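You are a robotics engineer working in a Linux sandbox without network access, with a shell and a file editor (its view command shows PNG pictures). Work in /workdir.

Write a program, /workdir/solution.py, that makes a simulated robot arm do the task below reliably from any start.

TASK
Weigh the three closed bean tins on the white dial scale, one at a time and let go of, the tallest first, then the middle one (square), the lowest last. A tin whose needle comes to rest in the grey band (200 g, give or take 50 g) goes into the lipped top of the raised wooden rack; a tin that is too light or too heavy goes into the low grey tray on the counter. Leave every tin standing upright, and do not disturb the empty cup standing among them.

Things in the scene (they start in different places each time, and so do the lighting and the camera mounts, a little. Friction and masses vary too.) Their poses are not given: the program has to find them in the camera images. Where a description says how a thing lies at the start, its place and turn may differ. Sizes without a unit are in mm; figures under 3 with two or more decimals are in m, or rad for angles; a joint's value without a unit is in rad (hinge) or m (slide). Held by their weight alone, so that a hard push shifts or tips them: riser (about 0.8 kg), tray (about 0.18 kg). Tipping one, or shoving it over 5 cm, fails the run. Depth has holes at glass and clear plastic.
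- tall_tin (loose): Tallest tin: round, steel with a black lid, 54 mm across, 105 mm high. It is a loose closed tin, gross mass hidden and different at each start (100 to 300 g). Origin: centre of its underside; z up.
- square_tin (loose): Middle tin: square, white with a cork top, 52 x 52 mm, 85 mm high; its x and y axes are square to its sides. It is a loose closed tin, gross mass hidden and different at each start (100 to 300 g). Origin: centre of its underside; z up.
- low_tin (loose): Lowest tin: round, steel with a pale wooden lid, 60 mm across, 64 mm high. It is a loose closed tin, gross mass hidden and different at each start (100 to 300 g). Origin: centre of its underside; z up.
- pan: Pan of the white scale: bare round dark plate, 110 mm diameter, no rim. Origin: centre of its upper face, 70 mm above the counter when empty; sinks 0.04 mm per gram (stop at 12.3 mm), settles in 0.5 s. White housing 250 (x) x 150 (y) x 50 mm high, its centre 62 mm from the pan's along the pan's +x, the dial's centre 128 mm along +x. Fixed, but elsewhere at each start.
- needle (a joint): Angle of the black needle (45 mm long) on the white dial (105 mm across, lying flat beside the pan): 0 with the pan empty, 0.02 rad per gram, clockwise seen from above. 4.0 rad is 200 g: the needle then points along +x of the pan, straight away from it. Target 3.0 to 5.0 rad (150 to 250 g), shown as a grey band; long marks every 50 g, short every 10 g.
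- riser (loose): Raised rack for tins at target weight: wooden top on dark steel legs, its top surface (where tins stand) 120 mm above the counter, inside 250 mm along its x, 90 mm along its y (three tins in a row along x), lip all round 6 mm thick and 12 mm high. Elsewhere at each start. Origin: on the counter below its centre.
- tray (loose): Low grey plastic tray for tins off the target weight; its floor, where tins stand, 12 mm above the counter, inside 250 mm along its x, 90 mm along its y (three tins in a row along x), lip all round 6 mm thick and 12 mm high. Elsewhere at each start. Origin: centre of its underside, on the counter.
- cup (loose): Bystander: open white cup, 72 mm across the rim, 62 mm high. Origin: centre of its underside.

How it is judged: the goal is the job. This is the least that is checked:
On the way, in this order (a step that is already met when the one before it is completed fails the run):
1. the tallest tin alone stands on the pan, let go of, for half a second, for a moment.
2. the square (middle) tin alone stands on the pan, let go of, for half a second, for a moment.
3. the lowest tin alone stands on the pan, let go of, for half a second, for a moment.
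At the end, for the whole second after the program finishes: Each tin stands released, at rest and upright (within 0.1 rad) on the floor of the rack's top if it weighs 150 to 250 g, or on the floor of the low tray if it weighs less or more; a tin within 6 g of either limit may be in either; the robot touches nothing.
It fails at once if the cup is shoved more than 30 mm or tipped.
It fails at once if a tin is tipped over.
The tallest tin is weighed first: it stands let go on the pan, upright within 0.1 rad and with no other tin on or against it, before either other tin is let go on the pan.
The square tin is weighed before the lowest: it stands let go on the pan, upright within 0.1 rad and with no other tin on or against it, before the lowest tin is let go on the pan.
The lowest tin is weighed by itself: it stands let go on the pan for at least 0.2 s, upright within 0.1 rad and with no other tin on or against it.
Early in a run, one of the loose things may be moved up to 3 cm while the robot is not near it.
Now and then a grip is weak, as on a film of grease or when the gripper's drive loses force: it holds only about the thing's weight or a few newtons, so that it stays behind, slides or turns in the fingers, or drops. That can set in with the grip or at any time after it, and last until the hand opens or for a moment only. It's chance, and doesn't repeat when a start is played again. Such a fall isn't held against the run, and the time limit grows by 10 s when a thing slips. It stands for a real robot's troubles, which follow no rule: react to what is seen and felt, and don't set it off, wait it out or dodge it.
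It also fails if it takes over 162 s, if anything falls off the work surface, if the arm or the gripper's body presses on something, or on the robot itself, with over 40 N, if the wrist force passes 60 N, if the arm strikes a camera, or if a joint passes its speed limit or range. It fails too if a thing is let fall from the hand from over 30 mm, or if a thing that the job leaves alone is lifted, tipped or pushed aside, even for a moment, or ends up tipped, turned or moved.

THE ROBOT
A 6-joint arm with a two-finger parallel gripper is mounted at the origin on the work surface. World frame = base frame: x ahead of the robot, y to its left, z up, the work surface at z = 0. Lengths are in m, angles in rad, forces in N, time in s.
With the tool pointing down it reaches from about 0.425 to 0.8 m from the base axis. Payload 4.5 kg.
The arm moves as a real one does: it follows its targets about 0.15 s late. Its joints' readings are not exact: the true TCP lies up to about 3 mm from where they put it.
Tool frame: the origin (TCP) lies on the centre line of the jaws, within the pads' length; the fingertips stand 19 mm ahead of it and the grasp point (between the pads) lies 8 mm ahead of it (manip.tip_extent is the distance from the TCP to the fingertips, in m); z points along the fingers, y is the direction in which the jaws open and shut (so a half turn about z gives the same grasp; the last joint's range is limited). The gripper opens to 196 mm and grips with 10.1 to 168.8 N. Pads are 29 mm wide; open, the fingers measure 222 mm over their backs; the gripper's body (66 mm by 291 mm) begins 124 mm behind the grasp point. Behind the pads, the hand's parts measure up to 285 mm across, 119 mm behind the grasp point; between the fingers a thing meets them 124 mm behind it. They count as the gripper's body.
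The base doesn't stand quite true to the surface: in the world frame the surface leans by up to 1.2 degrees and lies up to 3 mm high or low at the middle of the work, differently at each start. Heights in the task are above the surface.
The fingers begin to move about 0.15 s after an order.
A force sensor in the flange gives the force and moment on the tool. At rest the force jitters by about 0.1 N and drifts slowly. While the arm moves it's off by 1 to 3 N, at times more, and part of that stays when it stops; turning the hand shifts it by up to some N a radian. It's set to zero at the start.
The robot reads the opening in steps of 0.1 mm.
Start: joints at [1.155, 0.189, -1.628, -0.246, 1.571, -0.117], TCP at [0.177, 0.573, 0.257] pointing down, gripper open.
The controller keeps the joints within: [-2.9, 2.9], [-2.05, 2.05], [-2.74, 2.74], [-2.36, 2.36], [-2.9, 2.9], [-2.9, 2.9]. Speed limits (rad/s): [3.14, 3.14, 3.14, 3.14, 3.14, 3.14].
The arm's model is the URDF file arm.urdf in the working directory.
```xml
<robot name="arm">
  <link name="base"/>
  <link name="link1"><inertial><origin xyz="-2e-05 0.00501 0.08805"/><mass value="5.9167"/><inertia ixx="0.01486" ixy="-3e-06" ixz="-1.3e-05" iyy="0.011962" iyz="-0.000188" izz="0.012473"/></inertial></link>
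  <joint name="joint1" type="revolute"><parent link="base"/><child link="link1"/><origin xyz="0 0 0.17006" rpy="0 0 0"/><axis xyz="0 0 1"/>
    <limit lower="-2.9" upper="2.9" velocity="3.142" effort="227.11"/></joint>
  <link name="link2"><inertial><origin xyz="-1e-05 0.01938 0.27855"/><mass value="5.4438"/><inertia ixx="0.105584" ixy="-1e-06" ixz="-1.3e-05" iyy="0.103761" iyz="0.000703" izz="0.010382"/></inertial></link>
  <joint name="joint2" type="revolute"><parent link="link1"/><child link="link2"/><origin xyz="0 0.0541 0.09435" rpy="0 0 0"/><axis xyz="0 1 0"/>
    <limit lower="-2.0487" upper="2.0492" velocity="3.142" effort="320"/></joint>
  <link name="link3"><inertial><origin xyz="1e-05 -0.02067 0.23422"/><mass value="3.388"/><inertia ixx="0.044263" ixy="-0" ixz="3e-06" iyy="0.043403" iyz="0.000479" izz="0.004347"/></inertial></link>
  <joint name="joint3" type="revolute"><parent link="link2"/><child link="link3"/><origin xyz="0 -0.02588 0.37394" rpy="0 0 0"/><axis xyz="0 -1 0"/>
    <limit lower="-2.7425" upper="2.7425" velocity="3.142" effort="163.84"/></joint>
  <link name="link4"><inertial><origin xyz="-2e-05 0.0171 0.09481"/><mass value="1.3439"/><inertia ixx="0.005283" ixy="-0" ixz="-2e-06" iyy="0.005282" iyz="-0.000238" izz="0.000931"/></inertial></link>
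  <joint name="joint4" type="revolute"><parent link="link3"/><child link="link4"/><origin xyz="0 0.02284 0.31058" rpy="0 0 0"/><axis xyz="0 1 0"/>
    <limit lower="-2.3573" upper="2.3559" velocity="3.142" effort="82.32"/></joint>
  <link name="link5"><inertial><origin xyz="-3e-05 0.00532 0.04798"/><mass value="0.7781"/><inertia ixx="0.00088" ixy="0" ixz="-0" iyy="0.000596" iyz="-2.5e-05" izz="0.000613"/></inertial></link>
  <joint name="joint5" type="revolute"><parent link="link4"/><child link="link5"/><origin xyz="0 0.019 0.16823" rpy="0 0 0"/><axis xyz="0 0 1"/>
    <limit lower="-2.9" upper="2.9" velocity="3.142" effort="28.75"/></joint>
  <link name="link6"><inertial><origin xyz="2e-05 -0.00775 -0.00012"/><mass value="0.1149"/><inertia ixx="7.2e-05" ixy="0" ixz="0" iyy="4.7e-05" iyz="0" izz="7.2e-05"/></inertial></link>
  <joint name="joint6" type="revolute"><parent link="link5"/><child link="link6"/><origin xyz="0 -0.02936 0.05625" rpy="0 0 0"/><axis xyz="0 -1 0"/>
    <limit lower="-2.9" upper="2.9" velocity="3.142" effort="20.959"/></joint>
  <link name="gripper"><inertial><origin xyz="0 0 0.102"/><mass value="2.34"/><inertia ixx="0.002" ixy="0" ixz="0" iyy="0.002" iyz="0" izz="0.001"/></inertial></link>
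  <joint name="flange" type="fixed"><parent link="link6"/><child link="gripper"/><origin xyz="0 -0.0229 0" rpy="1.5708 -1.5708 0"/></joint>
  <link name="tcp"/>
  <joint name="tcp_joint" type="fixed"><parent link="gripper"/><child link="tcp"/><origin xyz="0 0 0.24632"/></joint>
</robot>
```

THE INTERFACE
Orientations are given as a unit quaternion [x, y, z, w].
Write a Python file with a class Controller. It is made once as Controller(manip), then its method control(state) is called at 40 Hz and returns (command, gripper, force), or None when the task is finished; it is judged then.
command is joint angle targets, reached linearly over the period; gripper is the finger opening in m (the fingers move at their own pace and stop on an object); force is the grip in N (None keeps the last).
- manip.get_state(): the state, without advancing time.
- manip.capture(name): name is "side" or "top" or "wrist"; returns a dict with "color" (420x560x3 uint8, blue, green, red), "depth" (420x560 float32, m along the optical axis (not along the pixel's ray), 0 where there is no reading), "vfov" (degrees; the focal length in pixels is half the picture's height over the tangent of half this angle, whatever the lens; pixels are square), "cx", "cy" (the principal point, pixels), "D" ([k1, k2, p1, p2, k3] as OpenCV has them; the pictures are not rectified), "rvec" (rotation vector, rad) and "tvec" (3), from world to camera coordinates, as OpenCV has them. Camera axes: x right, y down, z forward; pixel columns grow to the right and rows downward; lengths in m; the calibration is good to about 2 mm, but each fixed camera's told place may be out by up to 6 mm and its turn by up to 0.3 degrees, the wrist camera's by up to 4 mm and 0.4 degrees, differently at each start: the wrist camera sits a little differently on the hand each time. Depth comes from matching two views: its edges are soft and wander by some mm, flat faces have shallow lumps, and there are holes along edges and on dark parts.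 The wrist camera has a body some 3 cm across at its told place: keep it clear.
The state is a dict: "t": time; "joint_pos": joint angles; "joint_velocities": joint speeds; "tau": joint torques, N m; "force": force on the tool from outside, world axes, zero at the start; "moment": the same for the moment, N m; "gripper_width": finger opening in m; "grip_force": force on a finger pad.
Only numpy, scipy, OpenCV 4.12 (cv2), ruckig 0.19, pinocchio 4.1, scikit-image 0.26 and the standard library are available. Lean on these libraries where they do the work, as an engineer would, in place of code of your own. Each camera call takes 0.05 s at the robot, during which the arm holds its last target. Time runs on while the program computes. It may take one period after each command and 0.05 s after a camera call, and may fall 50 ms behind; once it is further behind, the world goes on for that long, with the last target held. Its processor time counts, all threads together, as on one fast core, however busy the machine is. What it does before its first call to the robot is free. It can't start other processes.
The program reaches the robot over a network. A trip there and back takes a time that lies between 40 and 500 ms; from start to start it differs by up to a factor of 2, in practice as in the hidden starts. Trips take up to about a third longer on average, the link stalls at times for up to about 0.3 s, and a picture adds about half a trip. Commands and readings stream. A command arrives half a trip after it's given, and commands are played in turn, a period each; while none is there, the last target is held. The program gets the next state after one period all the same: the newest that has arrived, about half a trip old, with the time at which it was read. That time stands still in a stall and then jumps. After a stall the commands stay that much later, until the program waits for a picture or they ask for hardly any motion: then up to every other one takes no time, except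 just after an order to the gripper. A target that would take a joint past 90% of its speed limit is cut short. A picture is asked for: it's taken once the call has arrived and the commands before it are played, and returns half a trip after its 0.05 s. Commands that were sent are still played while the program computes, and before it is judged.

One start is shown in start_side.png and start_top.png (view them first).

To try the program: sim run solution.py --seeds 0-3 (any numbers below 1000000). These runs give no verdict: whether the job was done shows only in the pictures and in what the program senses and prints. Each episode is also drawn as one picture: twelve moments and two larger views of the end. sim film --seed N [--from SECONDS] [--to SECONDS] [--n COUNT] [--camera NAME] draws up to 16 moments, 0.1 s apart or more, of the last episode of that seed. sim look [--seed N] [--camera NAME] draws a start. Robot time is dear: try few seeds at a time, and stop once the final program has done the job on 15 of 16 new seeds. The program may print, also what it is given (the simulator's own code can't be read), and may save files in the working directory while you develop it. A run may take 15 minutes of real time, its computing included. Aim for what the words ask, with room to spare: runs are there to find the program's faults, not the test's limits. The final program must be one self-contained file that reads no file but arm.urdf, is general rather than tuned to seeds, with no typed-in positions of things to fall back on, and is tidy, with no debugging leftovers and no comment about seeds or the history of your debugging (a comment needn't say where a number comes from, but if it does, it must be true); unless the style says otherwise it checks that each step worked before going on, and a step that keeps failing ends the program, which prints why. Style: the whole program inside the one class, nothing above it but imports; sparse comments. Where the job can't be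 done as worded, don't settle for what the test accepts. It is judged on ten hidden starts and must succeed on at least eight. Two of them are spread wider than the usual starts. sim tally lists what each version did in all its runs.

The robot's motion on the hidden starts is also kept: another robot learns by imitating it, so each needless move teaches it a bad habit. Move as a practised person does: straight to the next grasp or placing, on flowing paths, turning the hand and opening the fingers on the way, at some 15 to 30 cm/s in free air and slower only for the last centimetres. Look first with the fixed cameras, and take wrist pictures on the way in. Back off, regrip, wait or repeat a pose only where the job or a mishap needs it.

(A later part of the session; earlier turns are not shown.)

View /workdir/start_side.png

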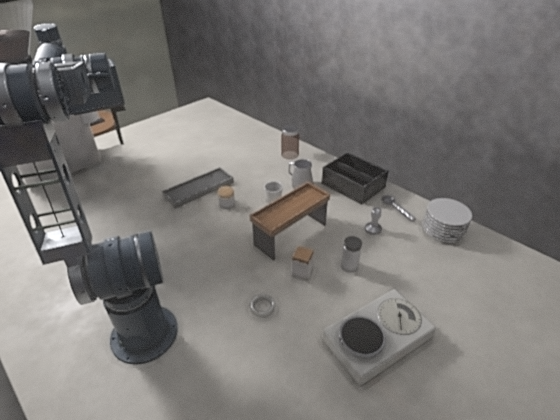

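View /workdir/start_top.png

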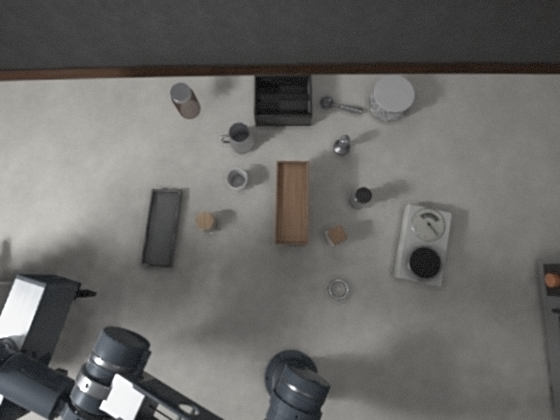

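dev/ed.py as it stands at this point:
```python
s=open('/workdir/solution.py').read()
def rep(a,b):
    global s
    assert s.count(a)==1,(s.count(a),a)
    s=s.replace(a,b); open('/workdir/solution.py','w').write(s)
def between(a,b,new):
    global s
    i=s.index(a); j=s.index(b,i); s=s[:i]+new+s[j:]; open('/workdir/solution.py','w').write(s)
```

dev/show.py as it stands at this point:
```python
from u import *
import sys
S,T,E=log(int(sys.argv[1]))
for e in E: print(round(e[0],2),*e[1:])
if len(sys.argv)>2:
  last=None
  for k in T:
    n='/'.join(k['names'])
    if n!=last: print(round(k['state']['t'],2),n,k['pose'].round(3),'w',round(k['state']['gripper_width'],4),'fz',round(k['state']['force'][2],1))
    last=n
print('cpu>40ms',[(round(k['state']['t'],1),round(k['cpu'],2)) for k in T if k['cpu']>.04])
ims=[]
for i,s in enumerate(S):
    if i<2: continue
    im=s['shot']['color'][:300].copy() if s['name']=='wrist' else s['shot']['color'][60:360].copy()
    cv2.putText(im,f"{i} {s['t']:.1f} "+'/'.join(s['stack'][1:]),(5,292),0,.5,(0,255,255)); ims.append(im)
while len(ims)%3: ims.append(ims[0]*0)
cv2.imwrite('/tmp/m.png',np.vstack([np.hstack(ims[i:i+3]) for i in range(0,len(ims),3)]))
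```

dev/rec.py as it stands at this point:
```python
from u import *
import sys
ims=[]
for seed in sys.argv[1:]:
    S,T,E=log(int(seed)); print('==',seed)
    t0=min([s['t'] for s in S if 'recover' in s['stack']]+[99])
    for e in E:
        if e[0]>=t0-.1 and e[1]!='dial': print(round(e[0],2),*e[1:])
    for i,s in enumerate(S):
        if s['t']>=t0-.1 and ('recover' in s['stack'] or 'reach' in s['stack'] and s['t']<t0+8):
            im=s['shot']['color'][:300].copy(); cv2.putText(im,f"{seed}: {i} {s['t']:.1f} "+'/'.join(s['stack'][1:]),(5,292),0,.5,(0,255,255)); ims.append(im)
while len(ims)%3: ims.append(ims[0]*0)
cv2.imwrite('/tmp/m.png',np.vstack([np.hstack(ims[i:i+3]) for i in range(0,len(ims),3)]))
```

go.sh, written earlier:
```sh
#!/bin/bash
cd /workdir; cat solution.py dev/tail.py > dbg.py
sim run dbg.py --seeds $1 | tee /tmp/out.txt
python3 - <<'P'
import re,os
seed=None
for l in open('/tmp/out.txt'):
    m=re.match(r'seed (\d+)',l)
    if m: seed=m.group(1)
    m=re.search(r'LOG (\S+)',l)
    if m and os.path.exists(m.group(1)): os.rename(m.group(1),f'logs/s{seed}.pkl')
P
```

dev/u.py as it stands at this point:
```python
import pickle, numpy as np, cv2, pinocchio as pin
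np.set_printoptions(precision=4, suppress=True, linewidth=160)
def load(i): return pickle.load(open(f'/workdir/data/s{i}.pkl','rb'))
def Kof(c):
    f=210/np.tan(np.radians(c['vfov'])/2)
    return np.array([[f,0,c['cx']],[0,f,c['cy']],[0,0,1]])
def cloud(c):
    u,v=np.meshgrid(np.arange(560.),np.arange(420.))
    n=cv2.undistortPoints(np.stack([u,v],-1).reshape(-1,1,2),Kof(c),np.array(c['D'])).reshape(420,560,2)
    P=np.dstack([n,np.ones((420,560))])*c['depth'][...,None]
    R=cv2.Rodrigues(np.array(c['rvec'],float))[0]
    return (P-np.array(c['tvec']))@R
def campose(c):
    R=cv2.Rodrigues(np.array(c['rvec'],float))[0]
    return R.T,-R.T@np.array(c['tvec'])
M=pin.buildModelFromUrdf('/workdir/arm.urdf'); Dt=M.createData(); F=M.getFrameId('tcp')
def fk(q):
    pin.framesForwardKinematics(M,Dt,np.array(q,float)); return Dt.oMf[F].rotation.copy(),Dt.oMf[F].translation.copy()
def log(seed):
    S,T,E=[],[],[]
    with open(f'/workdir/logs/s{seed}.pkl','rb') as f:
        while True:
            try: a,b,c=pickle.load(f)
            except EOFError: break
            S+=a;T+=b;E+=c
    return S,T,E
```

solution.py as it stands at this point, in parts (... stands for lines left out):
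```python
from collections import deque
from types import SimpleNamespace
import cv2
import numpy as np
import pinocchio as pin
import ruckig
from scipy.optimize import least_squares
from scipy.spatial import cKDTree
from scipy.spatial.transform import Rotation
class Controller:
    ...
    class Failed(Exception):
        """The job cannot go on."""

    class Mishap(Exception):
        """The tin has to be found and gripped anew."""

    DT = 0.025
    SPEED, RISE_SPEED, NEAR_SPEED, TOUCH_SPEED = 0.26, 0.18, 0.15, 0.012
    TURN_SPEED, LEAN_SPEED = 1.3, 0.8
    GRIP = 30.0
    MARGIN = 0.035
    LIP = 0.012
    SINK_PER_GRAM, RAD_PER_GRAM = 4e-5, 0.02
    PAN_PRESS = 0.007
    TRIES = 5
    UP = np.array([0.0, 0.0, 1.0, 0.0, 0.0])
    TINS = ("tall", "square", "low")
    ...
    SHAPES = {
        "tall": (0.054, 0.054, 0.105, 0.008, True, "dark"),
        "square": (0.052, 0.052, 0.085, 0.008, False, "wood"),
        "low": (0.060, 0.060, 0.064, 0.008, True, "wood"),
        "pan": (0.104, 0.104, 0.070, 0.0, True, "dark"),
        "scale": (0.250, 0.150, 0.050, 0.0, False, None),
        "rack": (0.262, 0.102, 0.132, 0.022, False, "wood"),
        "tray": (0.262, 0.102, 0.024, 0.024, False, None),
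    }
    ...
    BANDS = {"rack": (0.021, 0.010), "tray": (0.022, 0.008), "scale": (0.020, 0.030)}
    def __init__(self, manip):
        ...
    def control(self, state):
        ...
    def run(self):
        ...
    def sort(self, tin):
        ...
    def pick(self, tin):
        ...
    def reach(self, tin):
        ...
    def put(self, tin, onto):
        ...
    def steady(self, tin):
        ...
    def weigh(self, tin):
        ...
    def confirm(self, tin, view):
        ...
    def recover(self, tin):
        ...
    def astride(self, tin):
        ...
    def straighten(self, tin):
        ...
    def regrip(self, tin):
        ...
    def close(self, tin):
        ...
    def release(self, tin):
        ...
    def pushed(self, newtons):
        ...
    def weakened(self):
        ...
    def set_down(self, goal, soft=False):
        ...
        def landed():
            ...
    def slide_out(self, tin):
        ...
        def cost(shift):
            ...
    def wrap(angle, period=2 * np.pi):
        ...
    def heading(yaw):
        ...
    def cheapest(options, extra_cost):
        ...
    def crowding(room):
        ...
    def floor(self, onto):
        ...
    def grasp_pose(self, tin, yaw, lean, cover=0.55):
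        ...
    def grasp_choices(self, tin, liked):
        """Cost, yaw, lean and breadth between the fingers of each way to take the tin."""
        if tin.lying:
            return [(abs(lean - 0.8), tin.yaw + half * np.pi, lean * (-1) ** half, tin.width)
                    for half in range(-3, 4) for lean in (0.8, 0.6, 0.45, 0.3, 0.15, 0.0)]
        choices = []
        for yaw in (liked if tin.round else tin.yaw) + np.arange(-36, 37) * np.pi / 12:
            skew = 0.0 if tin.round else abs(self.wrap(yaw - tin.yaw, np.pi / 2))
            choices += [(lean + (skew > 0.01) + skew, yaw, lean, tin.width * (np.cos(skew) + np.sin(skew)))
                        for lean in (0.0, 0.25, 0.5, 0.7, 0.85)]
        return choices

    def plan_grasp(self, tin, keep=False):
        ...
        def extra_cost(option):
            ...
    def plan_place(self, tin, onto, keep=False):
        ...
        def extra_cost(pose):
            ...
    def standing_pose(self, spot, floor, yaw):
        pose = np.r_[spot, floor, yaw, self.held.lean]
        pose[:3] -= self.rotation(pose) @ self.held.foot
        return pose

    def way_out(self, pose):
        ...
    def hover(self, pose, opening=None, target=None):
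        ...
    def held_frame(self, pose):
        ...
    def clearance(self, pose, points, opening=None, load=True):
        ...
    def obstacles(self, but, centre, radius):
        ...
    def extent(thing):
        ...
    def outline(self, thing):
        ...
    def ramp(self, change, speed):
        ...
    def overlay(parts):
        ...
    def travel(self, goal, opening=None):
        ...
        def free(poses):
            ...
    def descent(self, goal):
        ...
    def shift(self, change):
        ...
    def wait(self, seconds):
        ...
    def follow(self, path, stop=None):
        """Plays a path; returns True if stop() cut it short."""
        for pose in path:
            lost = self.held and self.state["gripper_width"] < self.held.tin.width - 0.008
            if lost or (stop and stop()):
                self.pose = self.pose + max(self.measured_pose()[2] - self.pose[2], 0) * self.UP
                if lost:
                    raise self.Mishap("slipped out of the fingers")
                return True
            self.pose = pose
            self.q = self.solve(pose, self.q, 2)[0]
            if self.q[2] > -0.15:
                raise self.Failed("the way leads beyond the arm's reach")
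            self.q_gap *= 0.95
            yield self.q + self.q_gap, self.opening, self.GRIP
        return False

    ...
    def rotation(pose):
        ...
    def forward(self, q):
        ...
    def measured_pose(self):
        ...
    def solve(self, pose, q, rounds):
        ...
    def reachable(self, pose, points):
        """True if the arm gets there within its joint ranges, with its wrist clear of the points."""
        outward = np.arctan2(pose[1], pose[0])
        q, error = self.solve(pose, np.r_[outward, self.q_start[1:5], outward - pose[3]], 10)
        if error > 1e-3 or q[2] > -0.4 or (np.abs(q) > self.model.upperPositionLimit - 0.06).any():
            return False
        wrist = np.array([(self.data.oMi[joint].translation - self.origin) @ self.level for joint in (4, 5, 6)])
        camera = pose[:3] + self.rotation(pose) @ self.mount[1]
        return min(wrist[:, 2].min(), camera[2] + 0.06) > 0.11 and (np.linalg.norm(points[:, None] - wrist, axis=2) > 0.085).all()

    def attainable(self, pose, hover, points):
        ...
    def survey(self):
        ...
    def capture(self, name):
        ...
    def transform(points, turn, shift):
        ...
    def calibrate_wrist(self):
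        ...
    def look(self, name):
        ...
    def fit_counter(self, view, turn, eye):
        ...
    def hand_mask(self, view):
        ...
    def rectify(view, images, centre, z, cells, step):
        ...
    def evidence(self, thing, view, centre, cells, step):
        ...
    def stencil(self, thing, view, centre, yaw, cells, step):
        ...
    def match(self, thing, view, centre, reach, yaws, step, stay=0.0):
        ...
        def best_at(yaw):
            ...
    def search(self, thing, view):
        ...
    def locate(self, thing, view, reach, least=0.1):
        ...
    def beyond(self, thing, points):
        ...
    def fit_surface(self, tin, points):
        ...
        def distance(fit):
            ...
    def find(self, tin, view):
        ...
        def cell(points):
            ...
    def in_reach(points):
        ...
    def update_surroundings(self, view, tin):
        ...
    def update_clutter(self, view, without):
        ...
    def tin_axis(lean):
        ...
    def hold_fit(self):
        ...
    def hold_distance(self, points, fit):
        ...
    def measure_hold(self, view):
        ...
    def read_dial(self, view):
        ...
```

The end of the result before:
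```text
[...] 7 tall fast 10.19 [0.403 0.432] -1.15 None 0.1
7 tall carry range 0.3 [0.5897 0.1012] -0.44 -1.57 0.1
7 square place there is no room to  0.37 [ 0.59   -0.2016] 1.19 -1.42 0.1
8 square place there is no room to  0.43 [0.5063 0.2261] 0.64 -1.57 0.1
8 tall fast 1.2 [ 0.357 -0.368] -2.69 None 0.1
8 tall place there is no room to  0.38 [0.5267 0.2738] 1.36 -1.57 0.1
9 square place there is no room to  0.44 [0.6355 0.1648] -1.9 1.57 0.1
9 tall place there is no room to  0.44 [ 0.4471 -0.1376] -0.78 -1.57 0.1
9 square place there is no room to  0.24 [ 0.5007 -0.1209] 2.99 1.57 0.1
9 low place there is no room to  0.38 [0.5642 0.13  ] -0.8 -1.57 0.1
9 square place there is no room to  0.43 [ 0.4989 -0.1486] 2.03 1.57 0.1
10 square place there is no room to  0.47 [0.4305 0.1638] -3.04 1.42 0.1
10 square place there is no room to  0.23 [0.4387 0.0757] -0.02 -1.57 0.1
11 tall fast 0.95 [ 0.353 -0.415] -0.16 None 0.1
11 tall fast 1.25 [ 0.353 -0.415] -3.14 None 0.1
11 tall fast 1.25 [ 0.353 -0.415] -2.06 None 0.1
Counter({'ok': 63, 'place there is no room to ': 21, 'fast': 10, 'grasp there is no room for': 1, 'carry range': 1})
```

```bash
cd /workdir/dev; python3 - <<'E'
from ed import *
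rep("[(abs(lean - 0.8), tin.yaw","[(6 * (0.8 - lean) ** 2, tin.yaw")
rep('''            self.pose = pose
            self.q = self.solve(pose, self.q, 2)[0]
            if self.q[2] > -0.15:
                raise self.Failed("the way leads beyond the arm's reach")
            self.q_gap *= 0.95
            yield self.q + self.q_gap, self.opening, self.GRIP
''','''            last, self.pose, self.q = self.q, pose, self.solve(pose, self.q, 3)[0]
            if self.q[2] > -0.15 or (np.abs(self.q) > self.model.upperPositionLimit).any():
                raise self.Failed("the way leads beyond the arm's reach")
            self.q_gap *= 0.95
            periods = 1 + int(np.abs(self.q - last).max() / (self.JOINT_SPEED * self.DT))
            for q in np.linspace(last, self.q, periods + 1)[1:]:
                yield q + self.q_gap, self.opening, self.GRIP
''')
rep("    TURN_SPEED, LEAN_SPEED = 1.3, 0.8\n","    TURN_SPEED, LEAN_SPEED, JOINT_SPEED = 1.3, 0.8, 2.2\n")
rep("if error > 1e-3 or q[2] > -0.4 or (np.abs(q) > self.model.upperPositionLimit - 0.06).any():",
"""singular = q[2] > -0.4 or np.sin(q[4]) < 0.3
        if error > 1e-3 or singular or (np.abs(q) > self.model.upperPositionLimit - 0.06).any():""")
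E
cd ..; export OMP_NUM_THREADS=1 OPENBLAS_NUM_THREADS=1; python3 dev/feas.py 0; python3 dev/show.py 7 v | sed -n '/^0.0 sort/,$p' | head -14
```

```text
0 tall place there is no room to  0.19 [0.6418 0.1895] -3.12 1.57 0.1
3 tall grasp there is no room for 0 [0.5884 0.2111] -2.27 None 0.0
4 square place there is no room to  0.41 [ 0.3867 -0.202 ] 2.41 1.57 0.1
4 square place there is no room to  0.45 [0.6186 0.1933] -0.68 -1.57 0.2
5 square place there is no room to  0.7 [0.4366 0.2627] -2.55 1.27 0.1
5 low place there is no room to  0.28 [0.4285 0.0518] 2.88 1.57 0.1
6 square place there is no room to  0.4 [0.4649 0.0274] 0.71 -1.57 0.1
6 low place there is no room to  0.43 [0.4685 0.0048] 0.59 -1.57 0.1
7 tall place there is no room to  0.4 [0.5158 0.1252] -1.15 -1.57 0.1
7 tall place there is no room to  0.3 [0.5897 0.1012] -0.44 -1.57 0.1
7 square place there is no room to  0.37 [ 0.59   -0.2016] 1.19 -1.42 0.1
8 square place there is no room to  0.43 [0.5063 0.2261] 0.64 -1.57 0.1
8 tall place there is no room to  0.38 [0.5267 0.2738] 1.36 -1.57 0.1
9 square place there is no room to  0.44 [0.6355 0.1648] -1.9 1.57 0.1
9 square place there is no room to  0.24 [ 0.5007 -0.1209] 2.99 1.57 0.1
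9 low place there is no room to  0.38 [0.5642 0.13  ] -0.8 -1.57 0.1
9 square place there is no room to  0.43 [ 0.4989 -0.1486] 2.03 1.57 0.1
10 square place there is no room to  0.47 [0.4305 0.1638] -3.04 1.42 0.1
10 square place there is no room to  0.23 [0.4387 0.0757] -0.02 -1.57 0.1
11 tall place there is no room to  0.3 [ 0.3879 -0.0961] -3.14 1.57 0.1
11 square place there is no room to  0.49 [ 0.406  -0.1547] 1.91 1.42 0.1
11 tall place there is no room to  0.4 [0.4144 0.0851] -2.06 1.57 0.1
Counter({'ok': 74, 'place there is no room to ': 21, 'grasp there is no room for': 1})
0.0 sort/pick/reach/travel/follow [0.18  0.577 0.237 1.272 0.019] w 0.1965 fz 0.0
4.61 sort/pick/reach/follow [ 0.588 -0.22   0.115  0.38   0.   ] w 0.086 fz -0.2
5.75 sort/pick/close/wait/follow [ 0.591 -0.219  0.047  0.38  -0.   ] w 0.086 fz -0.1
6.17 sort/put/travel/follow [ 0.591 -0.219  0.047  0.38  -0.   ] w 0.0536 fz 0.7
8.07 sort/put/steady/wait/follow [ 0.528 -0.002  0.217  0.39  -0.   ] w 0.0544 fz -0.8
8.28 sort/put/travel/follow [ 0.528 -0.002  0.217  0.39  -0.   ] w 0.0559 fz 1.1
10.84 sort/put/set_down/follow [ 0.406  0.433  0.204  0.409 -0.   ] w 0.0534 fz -2.3
11.72 sort/put/release/wait/follow [ 0.402  0.433  0.157  0.409 -0.   ] w 0.0534 fz -0.1
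12.24 sort/weigh/wait/follow [ 0.402  0.433  0.157  0.409 -0.   ] w 0.0702 fz -0.2
13.38 sort/regrip/shift/follow [ 0.402  0.433  0.157  0.409 -0.   ] w 0.078 fz 0.3
14.31 sort/regrip/close/wait/follow [ 0.402  0.421  0.109  0.409 -0.   ] w 0.078 fz -0.9
14.71 sort/put/travel/follow [ 0.402  0.421  0.109  0.409 -0.   ] w 0.0536 fz -0.0
17.18 sort/put/set_down/follow [ 0.45  -0.023  0.213 -0.053 -0.   ] w 0.0536 fz -0.5
18.62 sort/put/release/wait/follow [ 0.448 -0.019  0.168 -0.061 -0.   ] w 0.0536 fz 3.5
```

```bash
cd /workdir/dev; python3 - <<'E'
from ed import *
rep('''        pose = np.r_[spot, floor, yaw, self.held.lean]
''','''        # The wrist cannot lay the hand quite level; a tin left a little tilted settles on its base.
        lean = np.clip(self.held.lean, -1.2, 1.2)
        pose = np.r_[spot, floor + self.held.width / 2 * np.sin(abs(self.held.lean - lean)), yaw, lean]
''')
E
cd ..; export OMP_NUM_THREADS=1 OPENBLAS_NUM_THREADS=1; python3 dev/feas.py 0;  sed -i 's/+ 8; self.w/+ 12; self.w/' dev/drop.py; dev/go.sh 3,7,8,10 dev/drop.py
```

```text
3 tall grasp there is no room for 0 [0.5884 0.2111] -2.27 None 0.0
Counter({'ok': 95, 'grasp there is no room for': 1})
seed 3: ran (28.89 s, 0.51 s of it while the program computed)
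  peaks (forces smoothed over 0.04 s; joint_speed as a share of its limit): {'wrist_N': 4.32, 'joint_speed': 0.25}
  printed:
    LOG logs/r1799227087880920864.pkl
    tall tin: 184 g, in the rack
    drop square 26.2
    square tin: slipped out of the fingers
    stopped: there is no room for the fingers round the square tin
seed 7: stopped at 72.08 s: the program stopped with an error, or used up its computing time (72.08 s, 1.06 s of it while the program computed)
  peaks (forces smoothed over 0.04 s; joint_speed as a share of its limit): {'wrist_N': 8.81, 'joint_speed': 0.67}
  printed:
    Traceback (most recent call last):
      File "/workdir/dbg.py", line 1005, in control
        r = super().control(state)
      File "/workdir/dbg.py", line 991, in control
        self.flush(r is None)
        ~~~~~~~~~~^^^^^^^^^^^
      File "/workdir/dbg.py", line 996, in flush
        with open(self.fname, 'ab') as f: pickle.dump((L['shots'][k[0]:], L['ticks'][k[1]:], L['ev'][k[2]:]), f)
                                          ~~~~~~~~~~~^^^^^^^^^^^^^^^^^^^^^^^^^^^^^^^^^^^^^^^^^^^^^^^^^^^^^^^^^^^
    OSError: [Errno 27] File too large
    LOG logs/r1799227089898406104.pkl
    drop tall 7.9
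    tall tin: 210 g, in the rack
    drop square 28.3
    square tin: slipped out of the fingers
    square tin: 247 g, in the rack
    low tin: the grip went weak
    low tin: the grip went weak
    drop low 54.8
    low tin: slipped out of the fingers
seed 8: ran (9.02 s, 0.4 s of it while the program computed)
  peaks (forces smoothed over 0.04 s; joint_speed as a share of its limit): {'wrist_N': 3.82, 'joint_speed': 0.19}
  printed:
    LOG logs/r1799227089143625236.pkl
    drop tall 6.4
    tall tin: slipped out of the fingers
    stopped: there is no room for the fingers round the tall tin
seed 10: ran (56.08 s, 1.24 s of it while the program computed)
  peaks (forces smoothed over 0.04 s; joint_speed as a share of its limit): {'wrist_N': 7.48, 'joint_speed': 0.66}
  printed:
    LOG logs/r1799227089292192902.pkl
    tall tin: 192 g, in the rack
    drop square 25.1
    square tin: slipped out of the fingers
    square tin: 187 g, in the rack
    low tin: the grip went weak
    drop low 48.7
    low tin: slipped out of the fingers
    low tin: the fingers did not close squarely on it
    stopped: there is no room for the fingers round the low tin
seed 3 drawn, picture: /workdir/pics/film_33_3.png
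seed 7 drawn, picture: /workdir/pics/film_33_7.png
seed 8 drawn, picture: /workdir/pics/film_33_8.png
seed 10 drawn, picture: /workdir/pics/film_33_10.png
4 run
```

```bash
cd /workdir; sed -i 's/except EOFError: break/except Exception: break/' dev/u.py; python3 dev/rec.py 3 7 8 10; python3 dev/show.py 7 v | sed -n '/^0.0 sort/,$p' | tail -n +20;  python3 dev/rec.py 3 7 8 10 >/dev/null
```

View /tmp/m.png

```text
== 3
27.36 locate square wrist False -0.41 [0.3561 0.4245 0.0789] moved [0. 0. 0.]
27.36 find square wrist True True [ 0.3679  0.1386 -2.1169 -0.0006]
== 7
29.43 locate square wrist False 0.0 [0.3974 0.4346 0.1684] moved [0. 0. 0.]
29.43 find square wrist True True [ 0.4485  0.1194 -2.4209 -0.0002]
29.43 grasp square [ 0.442  0.114  0.016  0.721 -0.   ] 0.074
30.54 find square wrist True True [ 0.4512  0.1164 -2.4703 -0.0003]
30.54 locate square wrist True 0.0 [ 0.4512  0.1164 -2.4703] moved [  2.7  -3.1 -49.4]
30.54 locate tall wrist False -0.0 [ 0.4491 -0.0183 -0.0608] moved [0. 0. 0.]
30.54 locate rack wrist True 0.54 [ 0.528  -0.024  -0.0683] moved [ 0.   0.  -7.5]
30.54 grasp square [ 0.445  0.111  0.016  0.671 -0.   ] 0.084
35.02 hold [  51.    -0.   -10.  1570.8] [  51.5   -0.    -9.7 1570.8]
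35.02 locate pan wrist True 0.58 [0.404  0.432  0.1592] moved [ 6. -1.  0.]
38.6 locate square wrist True 0.68 [ 0.4102  0.4326 -0.557 ] moved [ 6.2  0.6 33.8]
41.77 hold [ 4.8 -0.  40.4  0. ] [ 5.8 -0.  40.6  0. ]
41.77 locate rack wrist True 0.16 [ 0.528  -0.024  -0.0533] moved [ 0.  0. 15.]
43.61 locate square wrist True 0.76 [ 0.6062 -0.0299 -0.0438] moved [ 0.3 -1.8  9.5]
43.61 grasp low [ 0.503 -0.201  0.029  0.315  0.   ] 0.092
45.79 locate low wrist True 0.86 [ 0.506 -0.201  0.   ] moved [3. 0. 0.]
45.79 grasp low [ 0.506 -0.201  0.029  0.315  0.   ] 0.092
47.85 hold [ 0.   0.  28.8  0. ] [-2.   0.  31.1  0. ]
49.73 locate low wrist True 0.64 [ 0.507 -0.201  0.   ] moved [1. 0. 0.]
50.6 hold [-1.1  0.  26.4  0. ] [-1.7  0.  28.5  0. ]
52.42 locate low wrist True 0.62 [ 0.507 -0.201  0.   ] moved [0. 0. 0.]
55.39 hold [-1.7 -0.  23.8  0. ] [-1.7 -0.  23.8  0. ]
56.17 locate low wrist False -0.99 [ 0.507 -0.201  0.   ] moved [0. 0. 0.]
56.17 locate low wrist False -0.12 [0.6906 0.2417 0.    ] moved [0. 0. 0.]
56.17 find low wrist True True [0.7126 0.2511 1.5156 0.0001]
56.17 grasp low [0.713 0.257 0.02  1.516 0.   ] 0.092
58.13 locate low wrist False -0.16 [0.7417 0.2482 1.5156] moved [0. 0. 0.]
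58.13 find low wrist True True [ 0.7427  0.2476  1.3215 -0.0007]
58.13 locate low wrist True -0.16 [0.7427 0.2476 1.3215] moved [  30.1   -3.5 -194. ]
58.13 grasp low [0.743 0.25  0.02  1.322 0.3  ] 0.092
59.07 locate low wrist False -0.31 [0.7473 0.2487 1.3215] moved [0. 0. 0.]
59.07 find low wrist True True [ 0.7425  0.2485  1.3167 -0.0006]
59.07 locate low wrist True -0.31 [0.7425 0.2485 1.3167] moved [-0.3  0.8 -4.9]
59.07 grasp low [0.743 0.251 0.02  1.317 0.3  ] 0.092
63.64 hold [  -36.1    -0.      1.3 -1270.8] [  -36.3    -0.      1.8 -1270.8]
63.64 locate pan wrist False -0.0 [0.404  0.432  0.1592] moved [0. 0. 0.]
67.28 locate low wrist True 0.72 [ 0.406   0.431  -0.3408] moved [ 2. -1.  0.]
== 8
7.49 locate tall wrist False -0.29 [0.654 0.231 0.   ] moved [0. 0. 0.]
7.49 find tall wrist True True [ 0.473   0.0286 -2.8161 -0.0004]
== 10
26.21 locate square wrist False 0.0 [ 0.4517  0.3955 -0.1919] moved [0. 0. 0.]
26.21 find square wrist True True [ 0.4809  0.0935 -2.0466 -0.0004]
26.21 grasp square [ 0.477  0.086  0.016  1.095 -0.   ] 0.084
27.92 find square wrist True True [ 0.48    0.092  -2.0219 -0.0002]
27.92 locate square wrist True 0.0 [ 0.48    0.092  -2.0219] moved [-0.9 -1.5 24.7]
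27.92 locate tall wrist False 0.0 [ 0.4878 -0.0328 -0.0833] moved [0. 0. 0.]
27.92 locate rack wrist True 0.25 [ 0.562  -0.04   -0.0758] moved [-2.   0.   7.5]
27.92 grasp square [ 0.476  0.084  0.016  1.12  -0.   ] 0.084
32.89 hold [  51.    -0.   -10.  1570.8] [  51.5   -0.    -9.  1570.8]
32.89 locate pan wrist True 0.6 [0.452  0.392  0.0617] moved [ 2. -1.  0.]
36.61 locate square wrist True 0.66 [ 0.4568  0.3862 -0.6911] moved [ 4.8 -5.8 -2.8]
39.67 hold [ 7.3  0.  38.5  0. ] [ 7.7  0.  38.8  0. ]
39.67 locate rack wrist True 0.17 [ 0.564  -0.04   -0.0758] moved [2. 0. 0.]
41.36 locate square wrist True 0.76 [ 0.643  -0.0472 -0.0695] moved [ 1.2 -1.3  6.3]
41.36 grasp low [ 0.631  0.176  0.029 -0.007  0.   ] 0.092
43.69 locate low wrist True 0.79 [0.635 0.177 0.   ] moved [4. 1. 0.]
43.69 grasp low [ 0.635  0.177  0.029 -0.007  0.   ] 0.092
45.43 hold [-0.   0.  28.8 -0. ] [-1.6  0.  29.2 -0. ]
46.93 locate low wrist True 0.64 [0.635 0.178 0.   ] moved [0. 1. 0.]
49.23 hold [-1.6 -0.  31.3 -0. ] [-1.6 -0.  31.3 -0. ]
50.0 locate low wrist False -0.82 [0.635 0.178 0.   ] moved [0. 0. 0.]
50.0 locate low wrist False -0.49 [0.5786 0.1739 0.    ] moved [0. 0. 0.]
50.0 find low wrist True True [ 0.5795  0.1735 -1.8248 -0.0005]
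50.0 grasp low [ 0.579  0.172  0.021  1.317 -0.45 ] 0.092
51.66 locate low wrist False -0.31 [ 0.7129  0.1387 -1.8248] moved [0. 0. 0.]
51.66 find low wrist True True [ 0.7165  0.1388 -1.8059 -0.0006]
51.66 locate low wrist True -0.31 [ 0.7165  0.1388 -1.8059] moved [137.  -34.7  18.9]
51.66 grasp low [ 0.716  0.136  0.02   1.336 -0.3  ] 0.092
54.62 locate low wrist False -0.23 [ 0.8028  0.1282 -1.8059] moved [0. 0. 0.]
54.62 find low wrist True True [ 0.805   0.1273 -1.5687 -0.0005]
25.0 sort/put/release/wait/follow [0.399 0.433 0.102 0.159 0.   ] w 0.0519 fz 0.6
25.32 sort/weigh/wait/follow [0.399 0.433 0.102 0.159 0.   ] w 0.0687 fz 0.8
26.46 sort/regrip/close/wait/follow [0.399 0.433 0.102 0.159 0.   ] w 0.076 fz 1.0
27.02 sort/put/travel/follow [0.399 0.433 0.102 0.159 0.   ] w 0.0519 fz 1.1
28.53 sort/put/steady/wait/follow [0.496 0.217 0.222 0.056 0.   ] w 0.0527 fz -0.8
28.73 sort/put/travel/follow [0.496 0.217 0.222 0.056 0.   ] w 0.0558 fz -0.4
28.94 sort/recover/wait/follow [0.496 0.217 0.222 0.056 0.   ] w 0.0371 fz 0.4
29.43 sort/pick/reach/travel/follow [0.496 0.217 0.222 0.056 0.   ] w 0.0594 fz -0.0
30.54 sort/pick/reach/follow [0.442 0.114 0.166 0.717 0.   ] w 0.074 fz -1.1
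32.18 sort/pick/close/wait/follow [0.445 0.111 0.016 0.671 0.   ] w 0.084 fz -0.9
32.61 sort/put/travel/follow [0.445 0.111 0.016 0.671 0.   ] w 0.0522 fz 1.9
35.02 sort/put/set_down/follow [ 0.375  0.448  0.169 -0.59   1.199] w 0.0522 fz -6.2
35.93 sort/put/release/wait/follow [ 0.381  0.447  0.117 -0.591  1.2  ] w 0.0522 fz -2.0
36.25 sort/weigh/straighten/shift/follow [ 0.381  0.447  0.117 -0.591  1.2  ] w 0.0689 fz -2.4
38.23 sort/weigh/wait/follow [ 0.404  0.432  0.101 -0.591  0.   ] w 0.076 fz 0.4
38.6 sort/regrip/close/wait/follow [ 0.404  0.432  0.1   -0.591  0.   ] w 0.076 fz -0.0
39.1 sort/put/travel/follow [ 0.404  0.432  0.101 -0.591  0.   ] w 0.0519 fz 0.6
41.77 sort/put/set_down/follow [ 0.601 -0.029  0.206 -0.067  0.   ] w 0.0519 fz -3.5
43.11 sort/put/release/wait/follow [ 0.6   -0.028  0.161 -0.053  0.   ] w 0.0519 fz 3.4
43.61 sort/pick/reach/travel/follow [ 0.6   -0.028  0.161 -0.053  0.   ] w 0.0758 fz -0.4
45.79 sort/pick/reach/follow [ 0.503 -0.201  0.134  0.315  0.   ] w 0.092 fz -0.8
47.05 sort/pick/close/wait/follow [ 0.506 -0.201  0.029  0.315  0.   ] w 0.092 fz -0.7
47.47 sort/put/travel/follow [ 0.506 -0.201  0.029  0.315  0.   ] w 0.0595 fz 1.2
47.65 sort/put/steady/wait/follow [ 0.506 -0.201  0.032  0.315  0.   ] w 0.0597 fz 1.5
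47.85 sort/put/steady/set_down/follow [ 0.506 -0.201  0.032  0.315  0.   ] w 0.0597 fz -1.0
48.91 sort/put/steady/release/wait/follow [ 0.508 -0.2    0.026  0.315  0.   ] w 0.0597 fz 1.3
49.23 sort/recover/wait/follow [ 0.508 -0.2    0.026  0.315  0.   ] w 0.0788 fz -0.2
49.73 sort/pick/regrip/close/wait/follow [ 0.508 -0.2    0.026  0.315  0.   ] w 0.084 fz -0.1
50.22 sort/put/travel/follow [ 0.508 -0.2    0.026  0.315  0.   ] w 0.0595 fz 0.0
50.4 sort/put/steady/wait/follow [ 0.508 -0.2    0.03   0.315  0.   ] w 0.0598 fz 0.1
50.6 sort/put/steady/set_down/follow [ 0.508 -0.2    0.03   0.315  0.   ] w 0.0599 fz 0.1
51.6 sort/put/steady/release/wait/follow [ 0.509 -0.2    0.024  0.315  0.   ] w 0.0599 fz 0.9
51.92 sort/recover/wait/follow [ 0.509 -0.2    0.024  0.315  0.   ] w 0.0779 fz 0.7
52.42 sort/pick/regrip/close/wait/follow [ 0.509 -0.2    0.024  0.315  0.   ] w 0.084 fz 0.5
52.92 sort/put/travel/follow [ 0.509 -0.2    0.024  0.315  0.   ] w 0.0595 fz 0.3
55.23 sort/put/steady/wait/follow [0.468 0.046 0.299 0.352 0.   ] w 0.0609 fz 0.7
55.39 sort/put/travel/follow [0.468 0.046 0.298 0.352 0.   ] w 0.0634 fz 0.5
55.67 sort/recover/wait/follow [0.468 0.046 0.298 0.352 0.   ] w 0.0341 fz 0.1
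56.17 sort/pick/reach/travel/follow [0.468 0.046 0.298 0.352 0.   ] w 0.0606 fz -0.4
59.07 sort/pick/reach/follow [0.748 0.269 0.082 1.321 0.299] w 0.092 fz -0.2
60.14 sort/pick/close/wait/follow [0.743 0.251 0.02  1.317 0.3  ] w 0.092 fz -0.8
60.73 sort/put/travel/follow [0.743 0.251 0.02  1.317 0.3  ] w 0.0596 fz 0.6
63.64 sort/put/set_down/follow [ 0.415  0.428  0.148 -0.34  -1.199] w 0.0596 fz -0.5
64.61 sort/put/release/wait/follow [ 0.415  0.428  0.1   -0.341 -1.2  ] w 0.0596 fz 2.1
64.93 sort/weigh/straighten/shift/follow [ 0.415  0.428  0.1   -0.341 -1.2  ] w 0.0777 fz 0.2
66.91 sort/weigh/wait/follow [ 0.404  0.432  0.092 -0.341 -0.   ] w 0.084 fz 0.7
67.28 sort/regrip/close/wait/follow [ 0.404  0.432  0.089 -0.341 -0.   ] w 0.084 fz 0.0
67.78 sort/put/travel/follow [ 0.404  0.432  0.089 -0.341 -0.   ] w 0.0595 fz -0.6
cpu>40ms [(0.0, 0.8), (4.6, 0.13), (6.2, 0.08), (8.3, 0.1), (10.8, 0.06), (13.1, 0.04), (17.1, 0.13), (18.8, 0.06), (21.1, 0.06), (24.1, 0.09), (26.5, 0.18), (27.0, 0.06), (28.7, 0.06), (29.4, 0.34), (30.5, 0.36), (32.6, 0.09), (35.0, 0.1), (38.4, 0.05), (38.6, 0.14), (39.1, 0.05), (41.8, 0.23), (43.6, 0.19), (45.8, 0.1), (47.5, 0.2), (47.9, 0.05), (49.7, 0.05), (50.2, 0.09), (50.6, 0.07), (52.4, 0.07), (52.9, 0.2), (55.4, 0.05), (56.2, 0.41), (58.1, 0.13), (59.1, 0.23), (60.7, 0.06), (63.6, 0.06), (67.3, 0.07), (67.8, 0.11)]
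```

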